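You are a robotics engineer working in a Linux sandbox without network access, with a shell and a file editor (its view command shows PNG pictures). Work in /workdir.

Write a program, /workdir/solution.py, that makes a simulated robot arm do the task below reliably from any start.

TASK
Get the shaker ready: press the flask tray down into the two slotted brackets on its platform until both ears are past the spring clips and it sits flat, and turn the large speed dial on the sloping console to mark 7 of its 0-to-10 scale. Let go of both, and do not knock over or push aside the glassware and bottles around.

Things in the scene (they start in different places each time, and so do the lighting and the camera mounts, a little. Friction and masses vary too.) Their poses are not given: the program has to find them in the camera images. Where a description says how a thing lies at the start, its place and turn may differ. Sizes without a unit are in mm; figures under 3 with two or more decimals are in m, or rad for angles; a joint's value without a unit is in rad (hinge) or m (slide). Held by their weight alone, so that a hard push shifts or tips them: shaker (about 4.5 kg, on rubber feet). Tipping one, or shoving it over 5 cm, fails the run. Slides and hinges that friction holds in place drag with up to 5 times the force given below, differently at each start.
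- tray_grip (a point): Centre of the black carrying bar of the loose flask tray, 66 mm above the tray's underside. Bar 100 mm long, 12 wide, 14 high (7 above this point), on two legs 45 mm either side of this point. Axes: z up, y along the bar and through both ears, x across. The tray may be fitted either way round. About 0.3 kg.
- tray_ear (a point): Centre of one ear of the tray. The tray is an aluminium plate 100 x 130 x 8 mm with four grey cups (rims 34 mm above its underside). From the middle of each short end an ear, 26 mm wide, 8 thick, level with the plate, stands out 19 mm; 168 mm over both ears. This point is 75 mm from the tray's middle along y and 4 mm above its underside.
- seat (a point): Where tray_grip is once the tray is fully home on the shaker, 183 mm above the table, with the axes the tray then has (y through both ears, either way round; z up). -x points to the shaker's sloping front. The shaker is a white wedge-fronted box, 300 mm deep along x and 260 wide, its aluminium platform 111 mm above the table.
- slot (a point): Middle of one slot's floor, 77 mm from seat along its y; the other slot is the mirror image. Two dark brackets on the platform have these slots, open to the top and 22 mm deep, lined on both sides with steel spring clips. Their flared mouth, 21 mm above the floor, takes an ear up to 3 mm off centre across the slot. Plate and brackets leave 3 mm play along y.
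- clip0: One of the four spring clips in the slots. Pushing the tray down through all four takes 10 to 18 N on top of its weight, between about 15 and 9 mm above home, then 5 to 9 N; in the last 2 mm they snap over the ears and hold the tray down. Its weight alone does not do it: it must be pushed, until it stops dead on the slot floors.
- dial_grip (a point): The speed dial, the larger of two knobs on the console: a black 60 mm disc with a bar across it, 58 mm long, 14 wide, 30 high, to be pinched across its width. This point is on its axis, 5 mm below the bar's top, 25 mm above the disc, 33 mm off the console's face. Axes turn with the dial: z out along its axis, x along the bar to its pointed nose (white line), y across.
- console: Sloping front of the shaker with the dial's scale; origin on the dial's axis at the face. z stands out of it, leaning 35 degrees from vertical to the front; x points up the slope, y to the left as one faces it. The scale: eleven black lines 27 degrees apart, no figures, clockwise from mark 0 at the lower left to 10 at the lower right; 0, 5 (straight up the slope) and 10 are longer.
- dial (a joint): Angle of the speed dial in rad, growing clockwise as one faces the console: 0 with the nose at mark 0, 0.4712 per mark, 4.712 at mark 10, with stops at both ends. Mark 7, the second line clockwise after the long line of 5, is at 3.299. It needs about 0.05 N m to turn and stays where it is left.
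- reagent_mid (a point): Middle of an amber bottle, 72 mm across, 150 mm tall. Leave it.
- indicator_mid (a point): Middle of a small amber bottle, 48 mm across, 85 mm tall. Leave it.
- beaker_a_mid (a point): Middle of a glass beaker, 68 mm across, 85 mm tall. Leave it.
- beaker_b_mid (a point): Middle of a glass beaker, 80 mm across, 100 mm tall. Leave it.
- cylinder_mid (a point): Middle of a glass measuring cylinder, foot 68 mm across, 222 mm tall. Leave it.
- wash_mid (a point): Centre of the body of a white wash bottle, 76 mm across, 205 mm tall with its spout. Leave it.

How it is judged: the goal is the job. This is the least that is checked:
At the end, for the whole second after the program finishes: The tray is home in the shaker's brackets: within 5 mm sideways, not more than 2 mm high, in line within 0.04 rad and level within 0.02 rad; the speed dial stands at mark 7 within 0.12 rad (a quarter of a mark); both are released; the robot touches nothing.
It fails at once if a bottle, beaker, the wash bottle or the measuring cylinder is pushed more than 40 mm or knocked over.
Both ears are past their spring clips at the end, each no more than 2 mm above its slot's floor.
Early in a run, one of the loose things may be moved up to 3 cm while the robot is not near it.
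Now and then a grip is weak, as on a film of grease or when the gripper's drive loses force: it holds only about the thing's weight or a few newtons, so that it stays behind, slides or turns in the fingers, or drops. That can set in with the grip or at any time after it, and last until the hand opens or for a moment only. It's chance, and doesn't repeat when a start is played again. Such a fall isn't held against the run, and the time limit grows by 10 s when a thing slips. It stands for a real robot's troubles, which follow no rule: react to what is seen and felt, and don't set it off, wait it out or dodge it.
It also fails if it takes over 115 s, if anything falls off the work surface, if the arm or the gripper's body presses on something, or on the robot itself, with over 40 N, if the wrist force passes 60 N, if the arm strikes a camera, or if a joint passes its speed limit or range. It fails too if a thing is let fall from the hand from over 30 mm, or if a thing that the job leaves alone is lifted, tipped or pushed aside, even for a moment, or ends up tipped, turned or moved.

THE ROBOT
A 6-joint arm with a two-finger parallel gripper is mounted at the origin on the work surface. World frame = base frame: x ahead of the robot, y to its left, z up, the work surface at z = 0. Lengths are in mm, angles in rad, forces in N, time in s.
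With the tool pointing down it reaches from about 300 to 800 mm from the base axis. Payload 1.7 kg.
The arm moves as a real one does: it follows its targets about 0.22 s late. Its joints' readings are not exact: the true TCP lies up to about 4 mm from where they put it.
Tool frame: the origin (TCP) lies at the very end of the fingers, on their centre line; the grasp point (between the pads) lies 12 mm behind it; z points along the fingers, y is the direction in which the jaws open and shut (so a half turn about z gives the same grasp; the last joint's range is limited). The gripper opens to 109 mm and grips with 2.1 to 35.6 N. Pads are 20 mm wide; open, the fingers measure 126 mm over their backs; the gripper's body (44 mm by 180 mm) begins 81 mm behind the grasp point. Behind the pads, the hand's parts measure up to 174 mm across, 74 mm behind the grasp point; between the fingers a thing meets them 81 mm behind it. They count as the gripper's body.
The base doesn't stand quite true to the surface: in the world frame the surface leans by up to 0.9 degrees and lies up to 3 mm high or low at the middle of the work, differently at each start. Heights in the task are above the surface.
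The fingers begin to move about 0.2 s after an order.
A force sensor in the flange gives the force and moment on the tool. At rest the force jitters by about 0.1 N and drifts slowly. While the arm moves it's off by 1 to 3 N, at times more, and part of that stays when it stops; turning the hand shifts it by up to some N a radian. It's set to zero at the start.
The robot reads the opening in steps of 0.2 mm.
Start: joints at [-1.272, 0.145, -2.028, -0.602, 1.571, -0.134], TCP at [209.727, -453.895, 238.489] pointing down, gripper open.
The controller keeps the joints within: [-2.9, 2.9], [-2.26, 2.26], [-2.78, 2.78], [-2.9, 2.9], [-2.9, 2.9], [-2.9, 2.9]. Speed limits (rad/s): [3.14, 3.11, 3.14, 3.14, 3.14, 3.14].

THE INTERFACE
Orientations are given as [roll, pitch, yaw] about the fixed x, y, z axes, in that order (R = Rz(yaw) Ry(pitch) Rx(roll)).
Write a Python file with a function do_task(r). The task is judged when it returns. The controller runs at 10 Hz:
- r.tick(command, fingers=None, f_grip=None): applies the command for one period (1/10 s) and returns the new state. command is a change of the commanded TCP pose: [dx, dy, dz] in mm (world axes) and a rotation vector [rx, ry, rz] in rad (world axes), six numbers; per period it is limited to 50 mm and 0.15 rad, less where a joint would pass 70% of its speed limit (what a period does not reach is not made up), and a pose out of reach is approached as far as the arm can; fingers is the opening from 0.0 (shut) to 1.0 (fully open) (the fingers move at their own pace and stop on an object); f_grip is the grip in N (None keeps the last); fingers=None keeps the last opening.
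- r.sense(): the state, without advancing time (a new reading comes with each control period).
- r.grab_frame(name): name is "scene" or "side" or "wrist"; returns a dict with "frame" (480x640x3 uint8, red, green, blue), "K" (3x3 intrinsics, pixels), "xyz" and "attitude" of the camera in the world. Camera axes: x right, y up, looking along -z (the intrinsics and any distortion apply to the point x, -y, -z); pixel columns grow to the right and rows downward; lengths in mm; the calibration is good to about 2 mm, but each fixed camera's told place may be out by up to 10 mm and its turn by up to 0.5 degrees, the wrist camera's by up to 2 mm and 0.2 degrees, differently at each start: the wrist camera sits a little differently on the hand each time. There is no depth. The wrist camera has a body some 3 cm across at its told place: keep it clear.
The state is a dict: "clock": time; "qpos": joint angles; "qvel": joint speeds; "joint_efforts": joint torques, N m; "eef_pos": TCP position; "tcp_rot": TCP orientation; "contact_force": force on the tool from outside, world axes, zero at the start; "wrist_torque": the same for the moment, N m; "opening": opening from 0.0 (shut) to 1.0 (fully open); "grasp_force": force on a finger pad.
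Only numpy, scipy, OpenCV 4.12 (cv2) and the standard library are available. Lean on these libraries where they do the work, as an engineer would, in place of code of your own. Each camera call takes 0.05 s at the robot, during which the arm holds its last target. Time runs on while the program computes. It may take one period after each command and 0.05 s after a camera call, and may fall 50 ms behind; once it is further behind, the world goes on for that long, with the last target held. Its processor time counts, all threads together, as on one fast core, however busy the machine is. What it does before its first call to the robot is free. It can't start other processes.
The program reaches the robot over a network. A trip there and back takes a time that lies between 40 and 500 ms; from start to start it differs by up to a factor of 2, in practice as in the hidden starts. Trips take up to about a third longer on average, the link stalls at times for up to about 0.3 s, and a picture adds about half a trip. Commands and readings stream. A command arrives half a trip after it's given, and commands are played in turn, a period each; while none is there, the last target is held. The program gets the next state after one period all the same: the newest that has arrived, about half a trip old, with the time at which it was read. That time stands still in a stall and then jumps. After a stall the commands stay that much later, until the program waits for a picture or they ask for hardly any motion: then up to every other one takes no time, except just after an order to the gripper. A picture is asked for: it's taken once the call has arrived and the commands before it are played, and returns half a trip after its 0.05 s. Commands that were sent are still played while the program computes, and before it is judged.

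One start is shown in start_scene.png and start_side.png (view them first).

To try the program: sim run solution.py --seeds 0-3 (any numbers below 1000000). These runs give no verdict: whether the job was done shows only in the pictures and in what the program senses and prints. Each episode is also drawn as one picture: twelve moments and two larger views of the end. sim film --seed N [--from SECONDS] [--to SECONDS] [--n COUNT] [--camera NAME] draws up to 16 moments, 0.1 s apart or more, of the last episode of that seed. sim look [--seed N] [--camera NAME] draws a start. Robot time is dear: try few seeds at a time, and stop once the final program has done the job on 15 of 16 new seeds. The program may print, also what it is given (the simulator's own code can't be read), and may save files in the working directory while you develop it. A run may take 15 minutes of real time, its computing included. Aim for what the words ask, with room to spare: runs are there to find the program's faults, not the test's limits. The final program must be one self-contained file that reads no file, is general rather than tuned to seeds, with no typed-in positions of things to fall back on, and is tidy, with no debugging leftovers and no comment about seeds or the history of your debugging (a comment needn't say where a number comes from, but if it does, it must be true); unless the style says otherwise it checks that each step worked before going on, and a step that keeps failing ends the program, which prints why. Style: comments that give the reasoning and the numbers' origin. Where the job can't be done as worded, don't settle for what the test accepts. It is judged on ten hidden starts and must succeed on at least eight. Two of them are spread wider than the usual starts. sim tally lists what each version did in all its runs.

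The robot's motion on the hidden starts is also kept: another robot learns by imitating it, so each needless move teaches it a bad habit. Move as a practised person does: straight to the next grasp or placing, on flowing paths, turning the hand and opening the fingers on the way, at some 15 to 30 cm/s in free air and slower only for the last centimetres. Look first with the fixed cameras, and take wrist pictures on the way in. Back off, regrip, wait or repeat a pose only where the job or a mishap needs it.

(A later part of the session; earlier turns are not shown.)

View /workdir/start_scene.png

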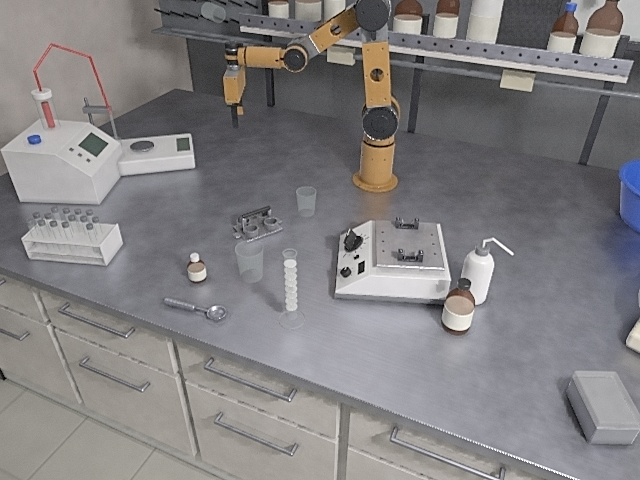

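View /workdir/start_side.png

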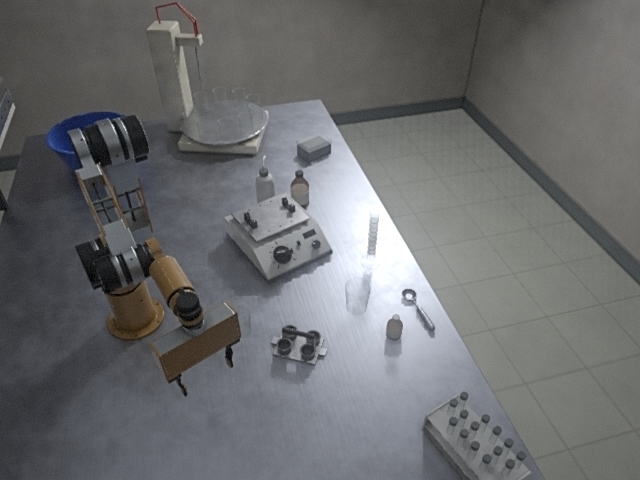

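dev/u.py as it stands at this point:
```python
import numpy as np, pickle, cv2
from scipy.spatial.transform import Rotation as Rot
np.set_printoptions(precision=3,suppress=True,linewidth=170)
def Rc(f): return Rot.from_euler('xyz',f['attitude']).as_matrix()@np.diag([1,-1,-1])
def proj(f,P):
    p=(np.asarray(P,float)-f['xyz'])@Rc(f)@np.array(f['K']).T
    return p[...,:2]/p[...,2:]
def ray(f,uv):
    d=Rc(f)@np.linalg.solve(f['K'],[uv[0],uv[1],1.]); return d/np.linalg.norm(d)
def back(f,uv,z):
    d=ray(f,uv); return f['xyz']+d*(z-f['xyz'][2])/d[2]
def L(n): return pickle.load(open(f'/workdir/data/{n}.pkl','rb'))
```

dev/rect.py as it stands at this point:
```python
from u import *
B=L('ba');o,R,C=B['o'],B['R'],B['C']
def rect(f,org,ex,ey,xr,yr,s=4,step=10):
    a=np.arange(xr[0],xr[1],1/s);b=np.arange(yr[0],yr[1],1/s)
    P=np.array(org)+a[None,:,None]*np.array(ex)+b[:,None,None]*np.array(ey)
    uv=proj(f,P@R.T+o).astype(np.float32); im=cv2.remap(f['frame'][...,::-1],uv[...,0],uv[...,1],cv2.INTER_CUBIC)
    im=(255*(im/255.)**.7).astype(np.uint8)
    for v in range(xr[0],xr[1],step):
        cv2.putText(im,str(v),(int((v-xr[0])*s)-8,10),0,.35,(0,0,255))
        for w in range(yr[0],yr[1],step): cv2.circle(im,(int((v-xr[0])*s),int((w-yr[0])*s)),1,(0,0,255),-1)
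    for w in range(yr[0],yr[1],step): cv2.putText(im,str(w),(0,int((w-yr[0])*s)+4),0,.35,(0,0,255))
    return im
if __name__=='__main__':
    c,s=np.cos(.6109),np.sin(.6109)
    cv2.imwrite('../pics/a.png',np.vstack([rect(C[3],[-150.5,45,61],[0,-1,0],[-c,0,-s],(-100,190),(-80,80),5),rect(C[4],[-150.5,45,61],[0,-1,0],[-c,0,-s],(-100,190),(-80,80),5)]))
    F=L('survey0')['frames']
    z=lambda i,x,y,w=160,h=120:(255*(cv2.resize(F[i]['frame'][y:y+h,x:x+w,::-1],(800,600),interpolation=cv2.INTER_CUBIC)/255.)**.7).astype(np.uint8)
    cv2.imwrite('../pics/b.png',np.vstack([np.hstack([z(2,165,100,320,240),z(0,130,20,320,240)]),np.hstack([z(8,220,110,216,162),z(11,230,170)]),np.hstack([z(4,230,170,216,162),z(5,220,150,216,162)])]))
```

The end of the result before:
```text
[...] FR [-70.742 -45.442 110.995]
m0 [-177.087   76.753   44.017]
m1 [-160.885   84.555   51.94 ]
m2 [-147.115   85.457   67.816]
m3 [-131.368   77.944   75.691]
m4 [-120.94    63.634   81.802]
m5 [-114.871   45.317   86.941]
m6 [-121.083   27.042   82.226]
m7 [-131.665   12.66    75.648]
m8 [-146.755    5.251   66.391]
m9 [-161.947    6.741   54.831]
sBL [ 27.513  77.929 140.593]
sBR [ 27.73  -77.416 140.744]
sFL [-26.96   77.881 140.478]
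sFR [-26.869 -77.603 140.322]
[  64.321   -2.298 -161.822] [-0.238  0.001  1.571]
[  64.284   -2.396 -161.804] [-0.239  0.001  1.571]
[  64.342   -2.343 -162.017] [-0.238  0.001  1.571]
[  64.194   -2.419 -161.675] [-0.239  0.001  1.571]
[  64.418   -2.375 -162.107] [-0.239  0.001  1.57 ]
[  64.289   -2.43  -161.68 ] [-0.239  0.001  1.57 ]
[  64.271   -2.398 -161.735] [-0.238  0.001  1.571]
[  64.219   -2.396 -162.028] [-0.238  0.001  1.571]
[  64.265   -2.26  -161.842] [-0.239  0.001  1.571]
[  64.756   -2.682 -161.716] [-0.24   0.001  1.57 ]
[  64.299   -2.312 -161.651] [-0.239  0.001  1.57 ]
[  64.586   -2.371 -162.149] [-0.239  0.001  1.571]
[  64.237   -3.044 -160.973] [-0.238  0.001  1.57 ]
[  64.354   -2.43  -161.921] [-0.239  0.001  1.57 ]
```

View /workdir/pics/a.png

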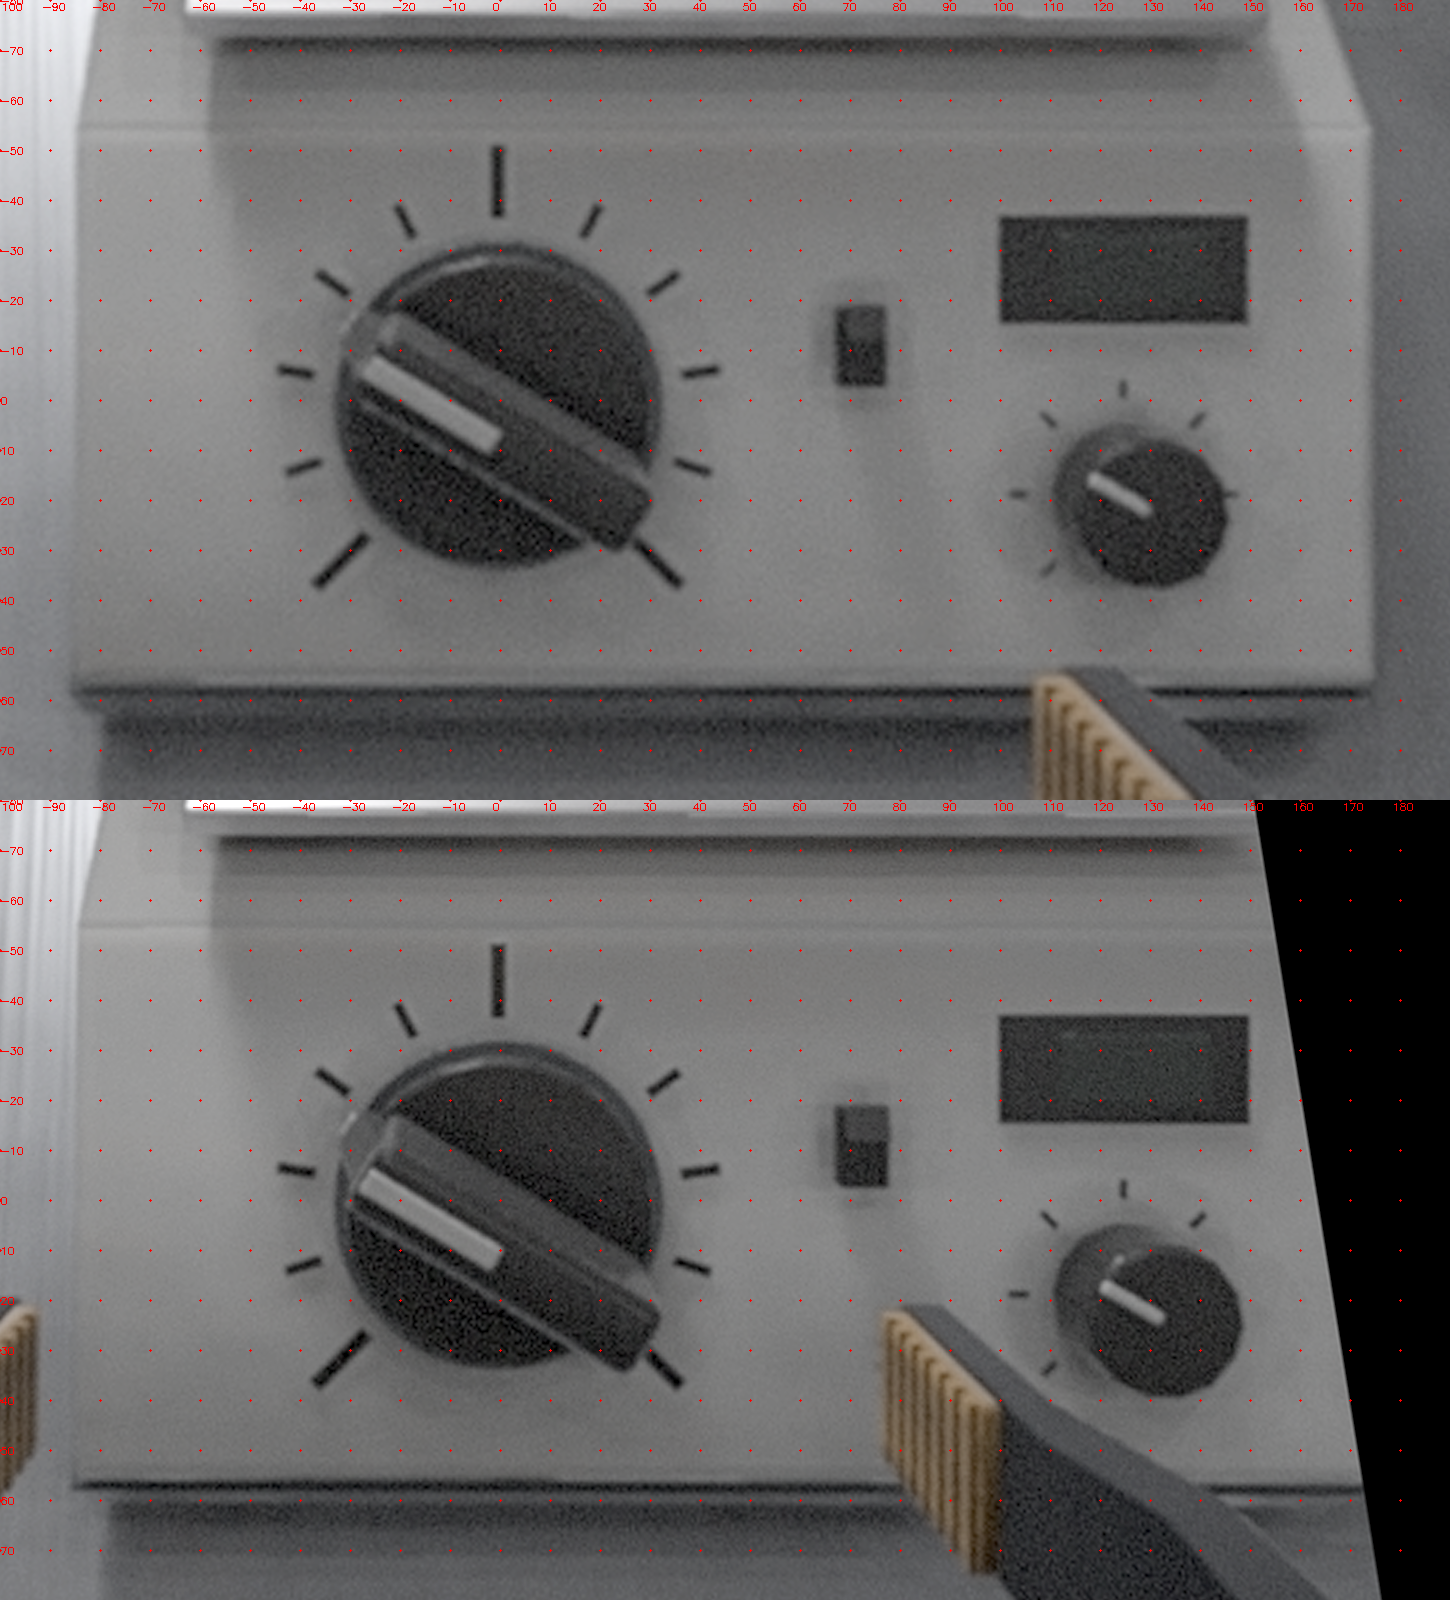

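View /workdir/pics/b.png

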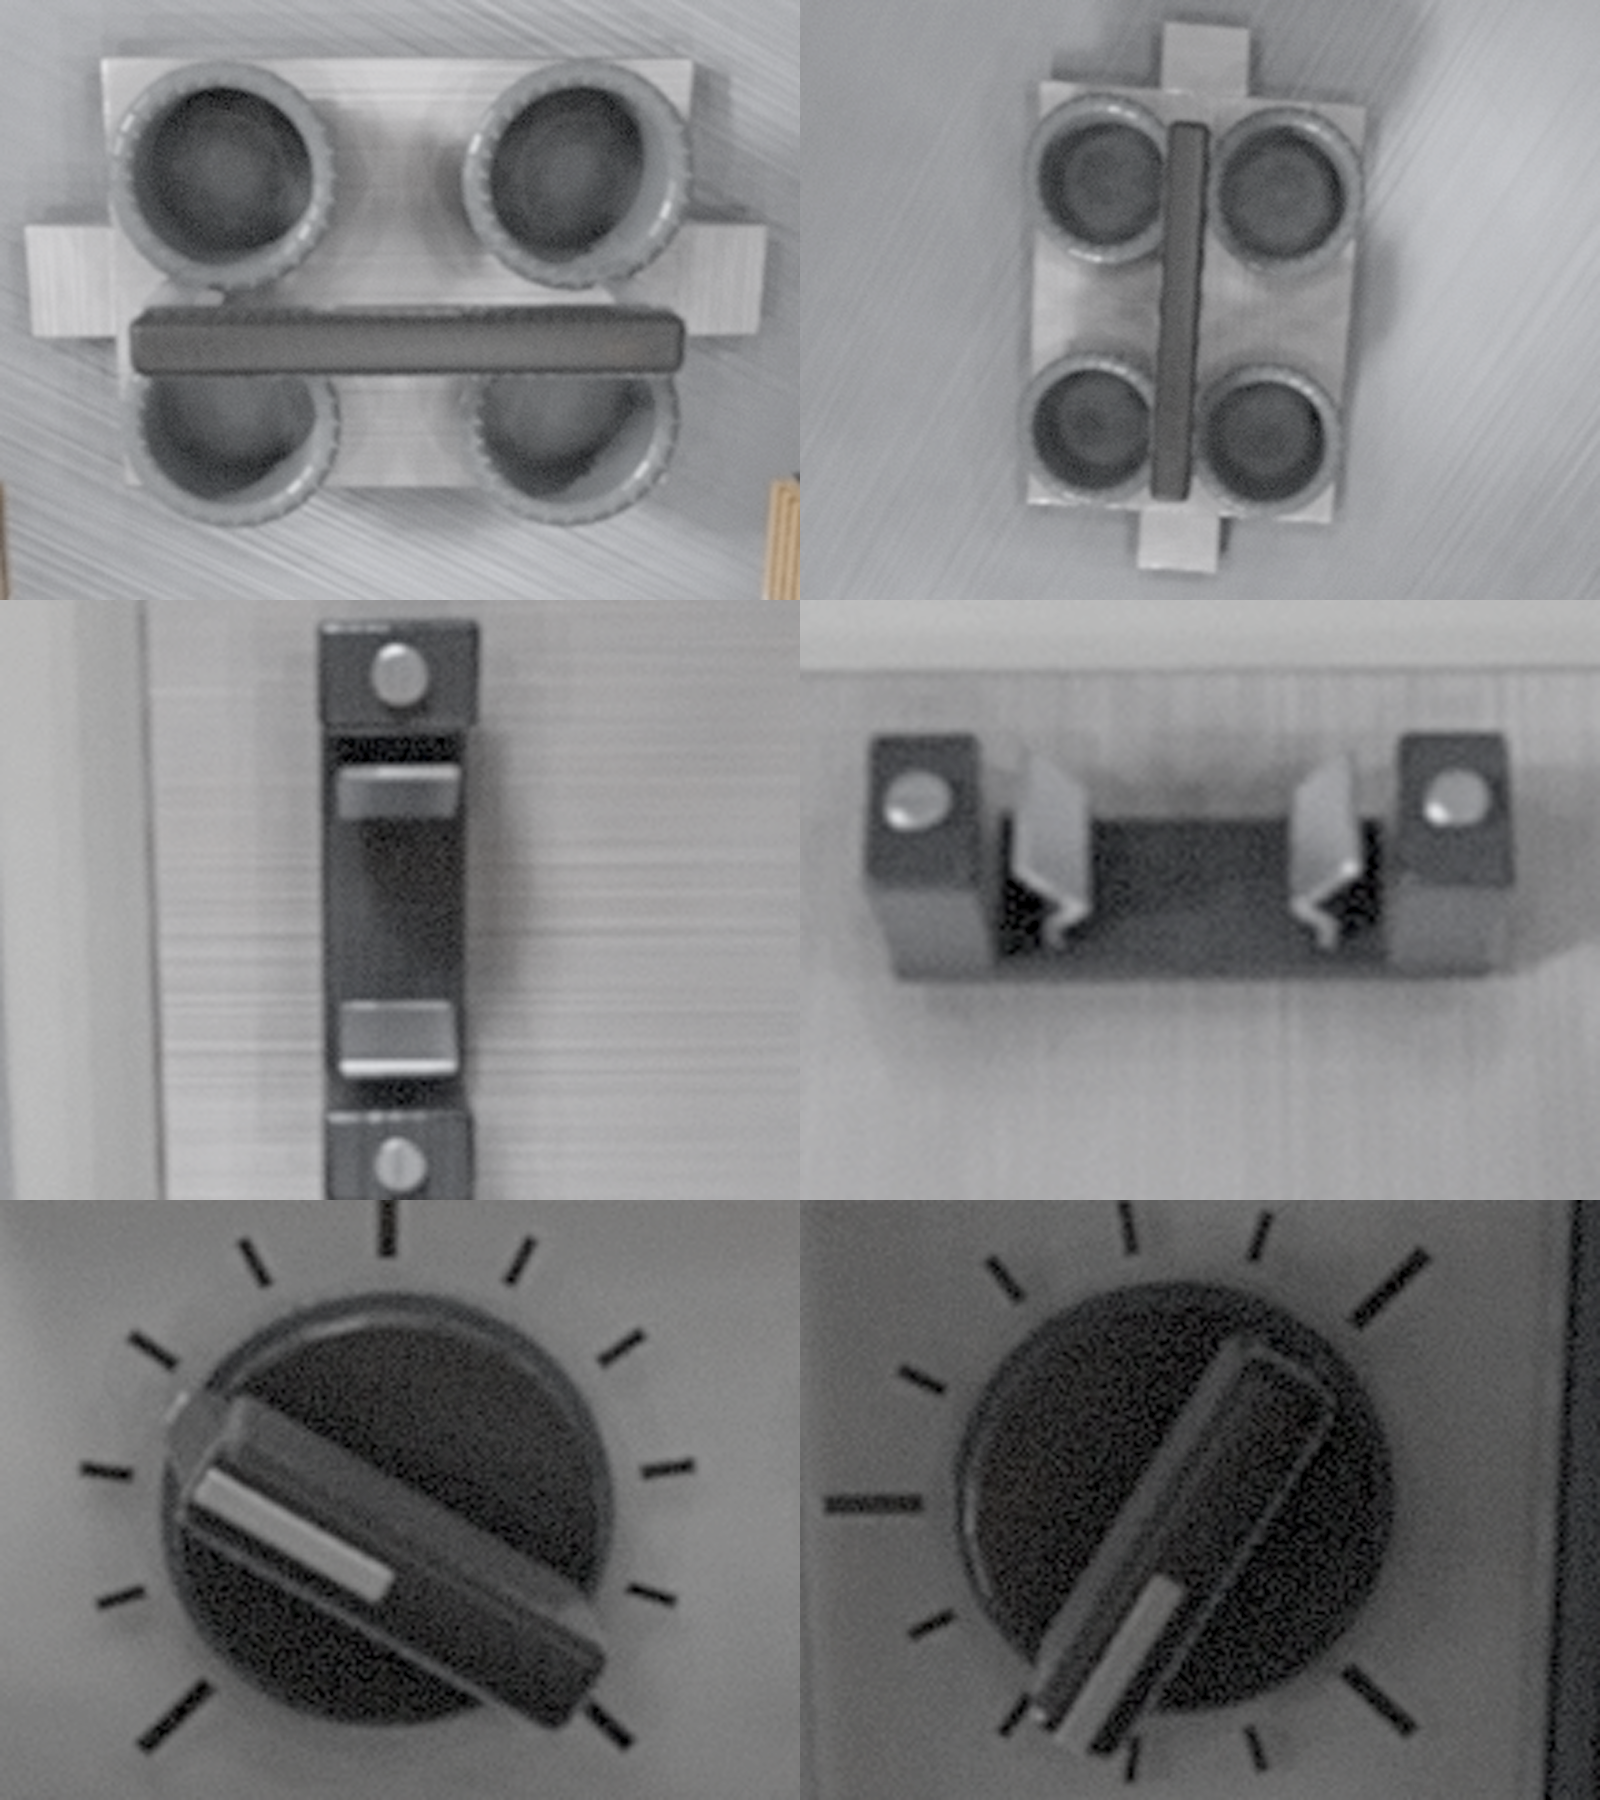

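```bash
cd /workdir; for s in 0 1 2 3 4 5 6 7 8 9 10 11; do p=$(sim look --seed $s --camera wrist | awk '{print $2}'); mv $p data/w0_$s.png; done; cd dev; python3 - <<'E'
from u import *
from rect import *
ims=[]
for s in range(12):
    im=cv2.imread(f'../data/w0_{s}.png'); f=cv2.GaussianBlur(im.astype(np.float32),(0,0),1)
    c=(f[...,2]-f[...,0])/(f[...,2]+f[...,0]+10); m=(c>.16).astype(np.uint8); m[420:]=0
    m=cv2.morphologyEx(m,cv2.MORPH_CLOSE,np.ones((5,5)))
    n,l,st,ce=cv2.connectedComponentsWithStats(m); k=1+np.argsort(-st[1:,4])[:2]; k=k[np.argsort(ce[k,0])]
    print(s,st[k,4],ce[k].mean(0),ce[k[1]]-ce[k[0]],st[k,:4].ravel())
    if s<6:
      t=[]
      for x in (110,450):
        z=(255*(cv2.resize(im[275:395,x:x+80],None,fx=4,fy=4,interpolation=cv2.INTER_CUBIC)/255.)**.7).astype(np.uint8)
        cv2.drawContours(z,cv2.findContours(cv2.resize(m[275:395,x:x+80],None,fx=4,fy=4),0,1)[0],-1,(0,255,0)); t.append(z)
      ims.append(np.hstack(t))
cv2.imwrite('../pics/b.png',np.vstack([np.hstack(ims[:3]),np.hstack(ims[3:])]))
a=rect(C[12],[0,0,111],[1,0,0],[0,-1,0],(-120,120),(-140,140),4)
b=rect(C[8],[0,0,139],[1,0,0],[0,-1,0],(-40,40),(50,100),8,5)
S=L('start_3')['scene']['frame'][200:320,310:470,::-1]; S=cv2.resize(S,(640,480),interpolation=cv2.INTER_CUBIC)
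cv2.imwrite('../pics/a.png',np.hstack([a,np.vstack([b,S,np.zeros((240,640,3),np.uint8)])]))
E
```

View /workdir/pics/a.png

View /workdir/pics/b.png

```text
0 [ 690 2057] [315.23  339.947] [356.124  -9.608] [128 308  25  69 473 294  42  83]
1 [693 839] [310.51  346.728] [361.369   3.605] [122 311  21  64 470 322  34  53]
2 [ 661 2023] [314.223 339.971] [355.09   -8.833] [128 312  22  63 472 295  42  82]
3 [ 798 2120] [314.318 333.992] [355.478  -3.753] [125 292  37  81 472 291  42  83]
4 [ 134 1834] [312.329 326.373] [354.434   4.358] [131 316   9  19 471 290  38  78]
5 [951 712] [315.662 319.784] [351.347 -21.812] [129 290  33  76 475 287  37  45]
6 [1692 2177] [320.163 336.698] [351.352  -3.944] [127 298  38  77 475 293  43  82]
7 [ 678 2030] [311.375 337.596] [357.652  -9.764] [124 305  26  68 470 292  41  82]
8 [ 565 1951] [311.218 340.162] [359.051 -11.286] [123 320  17  53 471 295  41  80]
Traceback (most recent call last):
  File "<stdin>", line 9, in <module>
IndexError: index 1 is out of bounds for axis 0 with size 1
```

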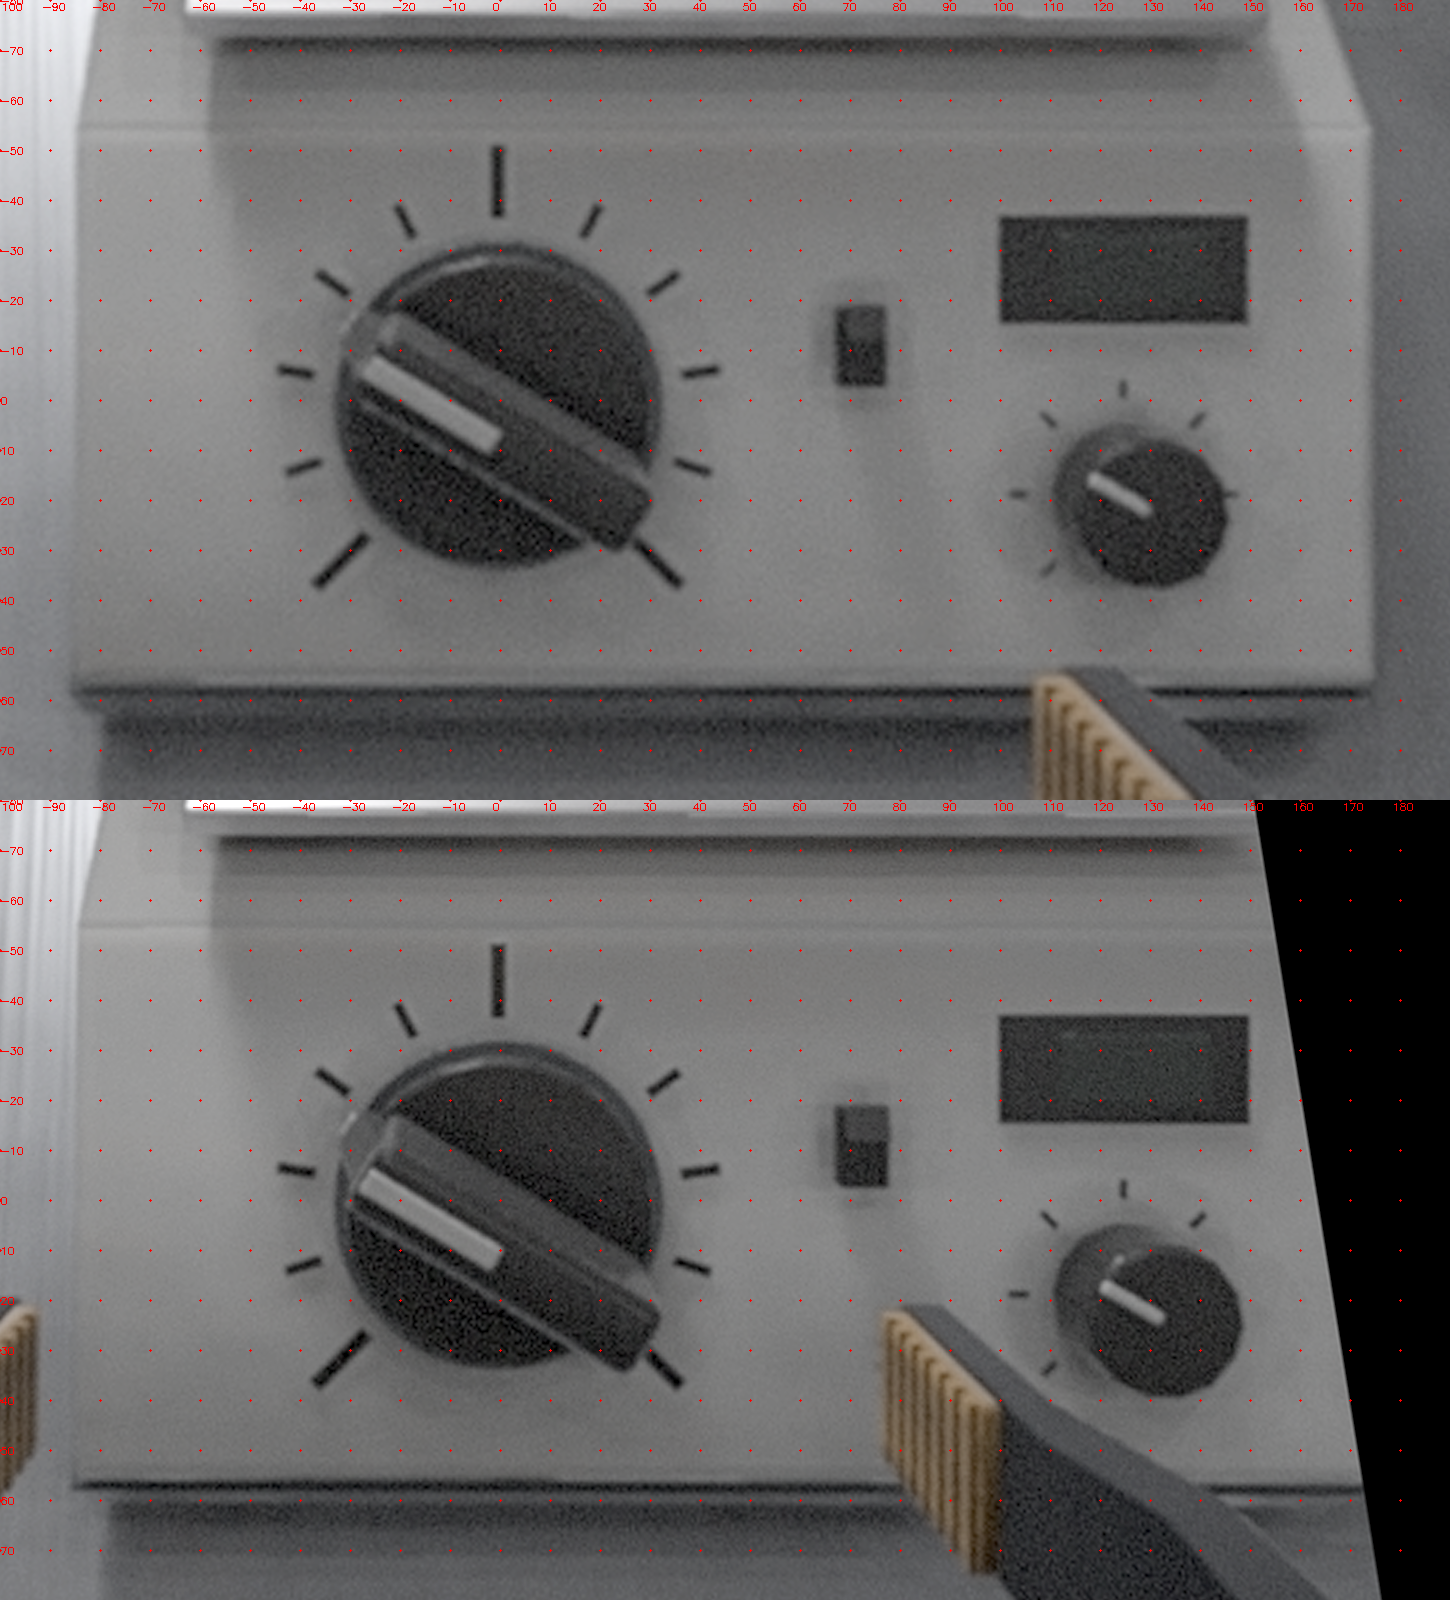

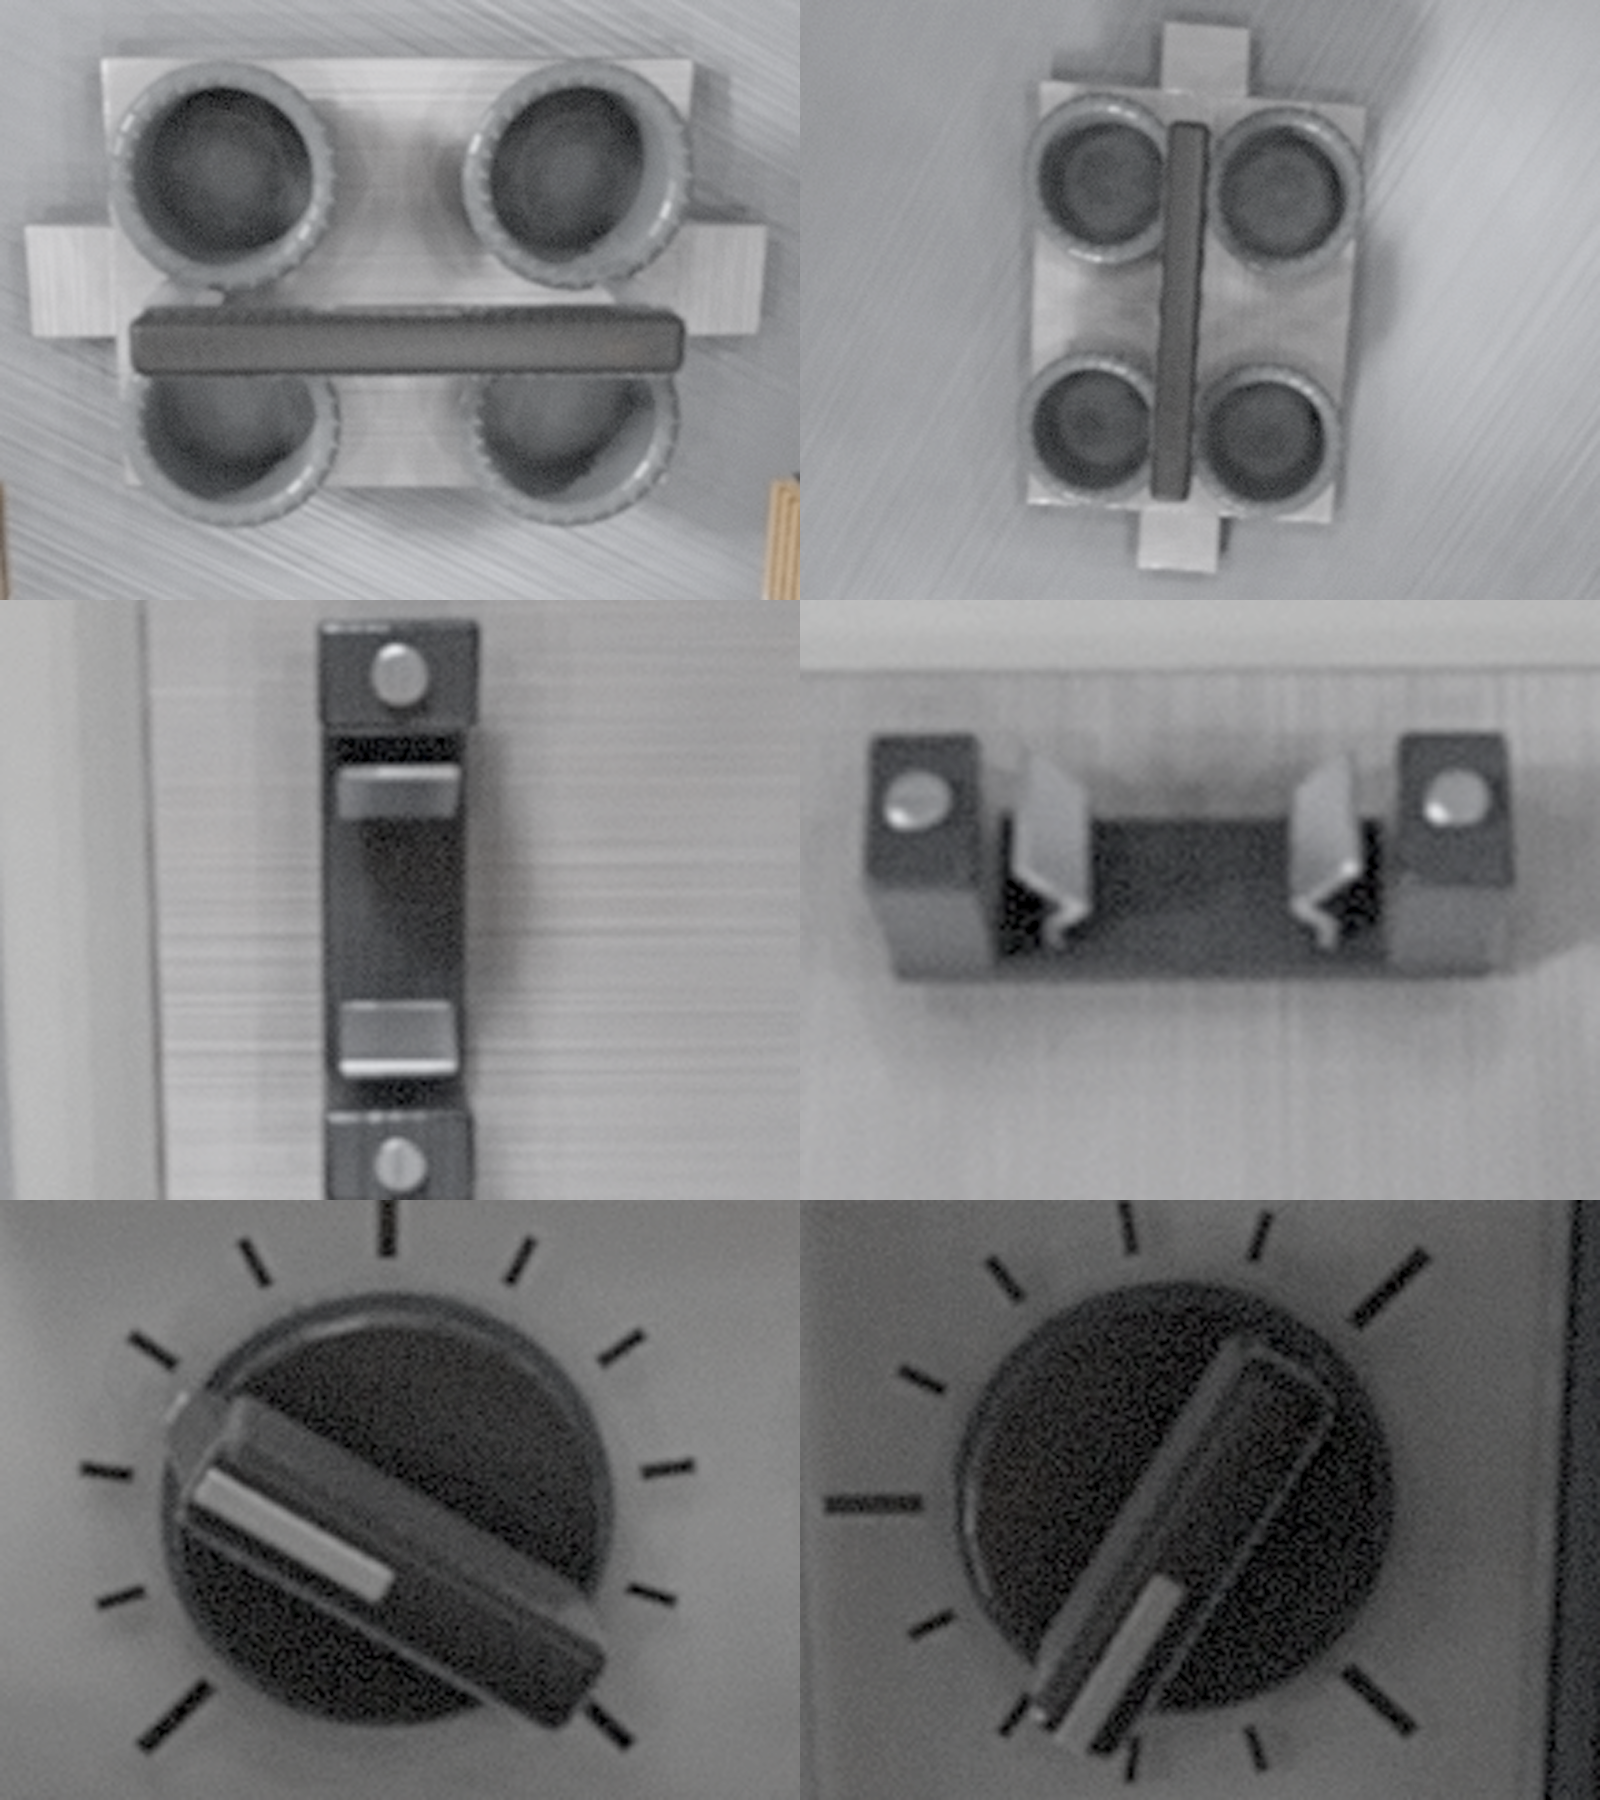

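```bash
cd /workdir/dev; python3 - <<'E'
from u import *
from rect import *
ims=[cv2.imread(f'../data/w0_{s}.png') for s in range(12)]
t=[cv2.resize(i,(320,240),interpolation=cv2.INTER_AREA) for i in ims]
z=np.hstack([cv2.resize(ims[0][270:450,x:x+213],(640,540),interpolation=cv2.INTER_CUBIC) for x in (0,427)])
cv2.imwrite('../pics/b.png',np.vstack([np.hstack(t[i:i+4]) for i in (0,4,8)]+[z]))
a=rect(C[12],[0,0,111],[1,0,0],[0,-1,0],(-120,120),(-140,140),4)
b=rect(C[8],[0,0,139],[1,0,0],[0,-1,0],(-40,40),(-100,-50),8,5)
S=L('start_3')['scene']['frame'][200:320,310:470,::-1]; S=cv2.resize(S,(640,480),interpolation=cv2.INTER_CUBIC)
cv2.imwrite('../pics/a.png',np.hstack([a,np.vstack([b,S,np.zeros((240,640,3),np.uint8)])]))
E
```

View /workdir/pics/a.png

View /workdir/pics/b.png

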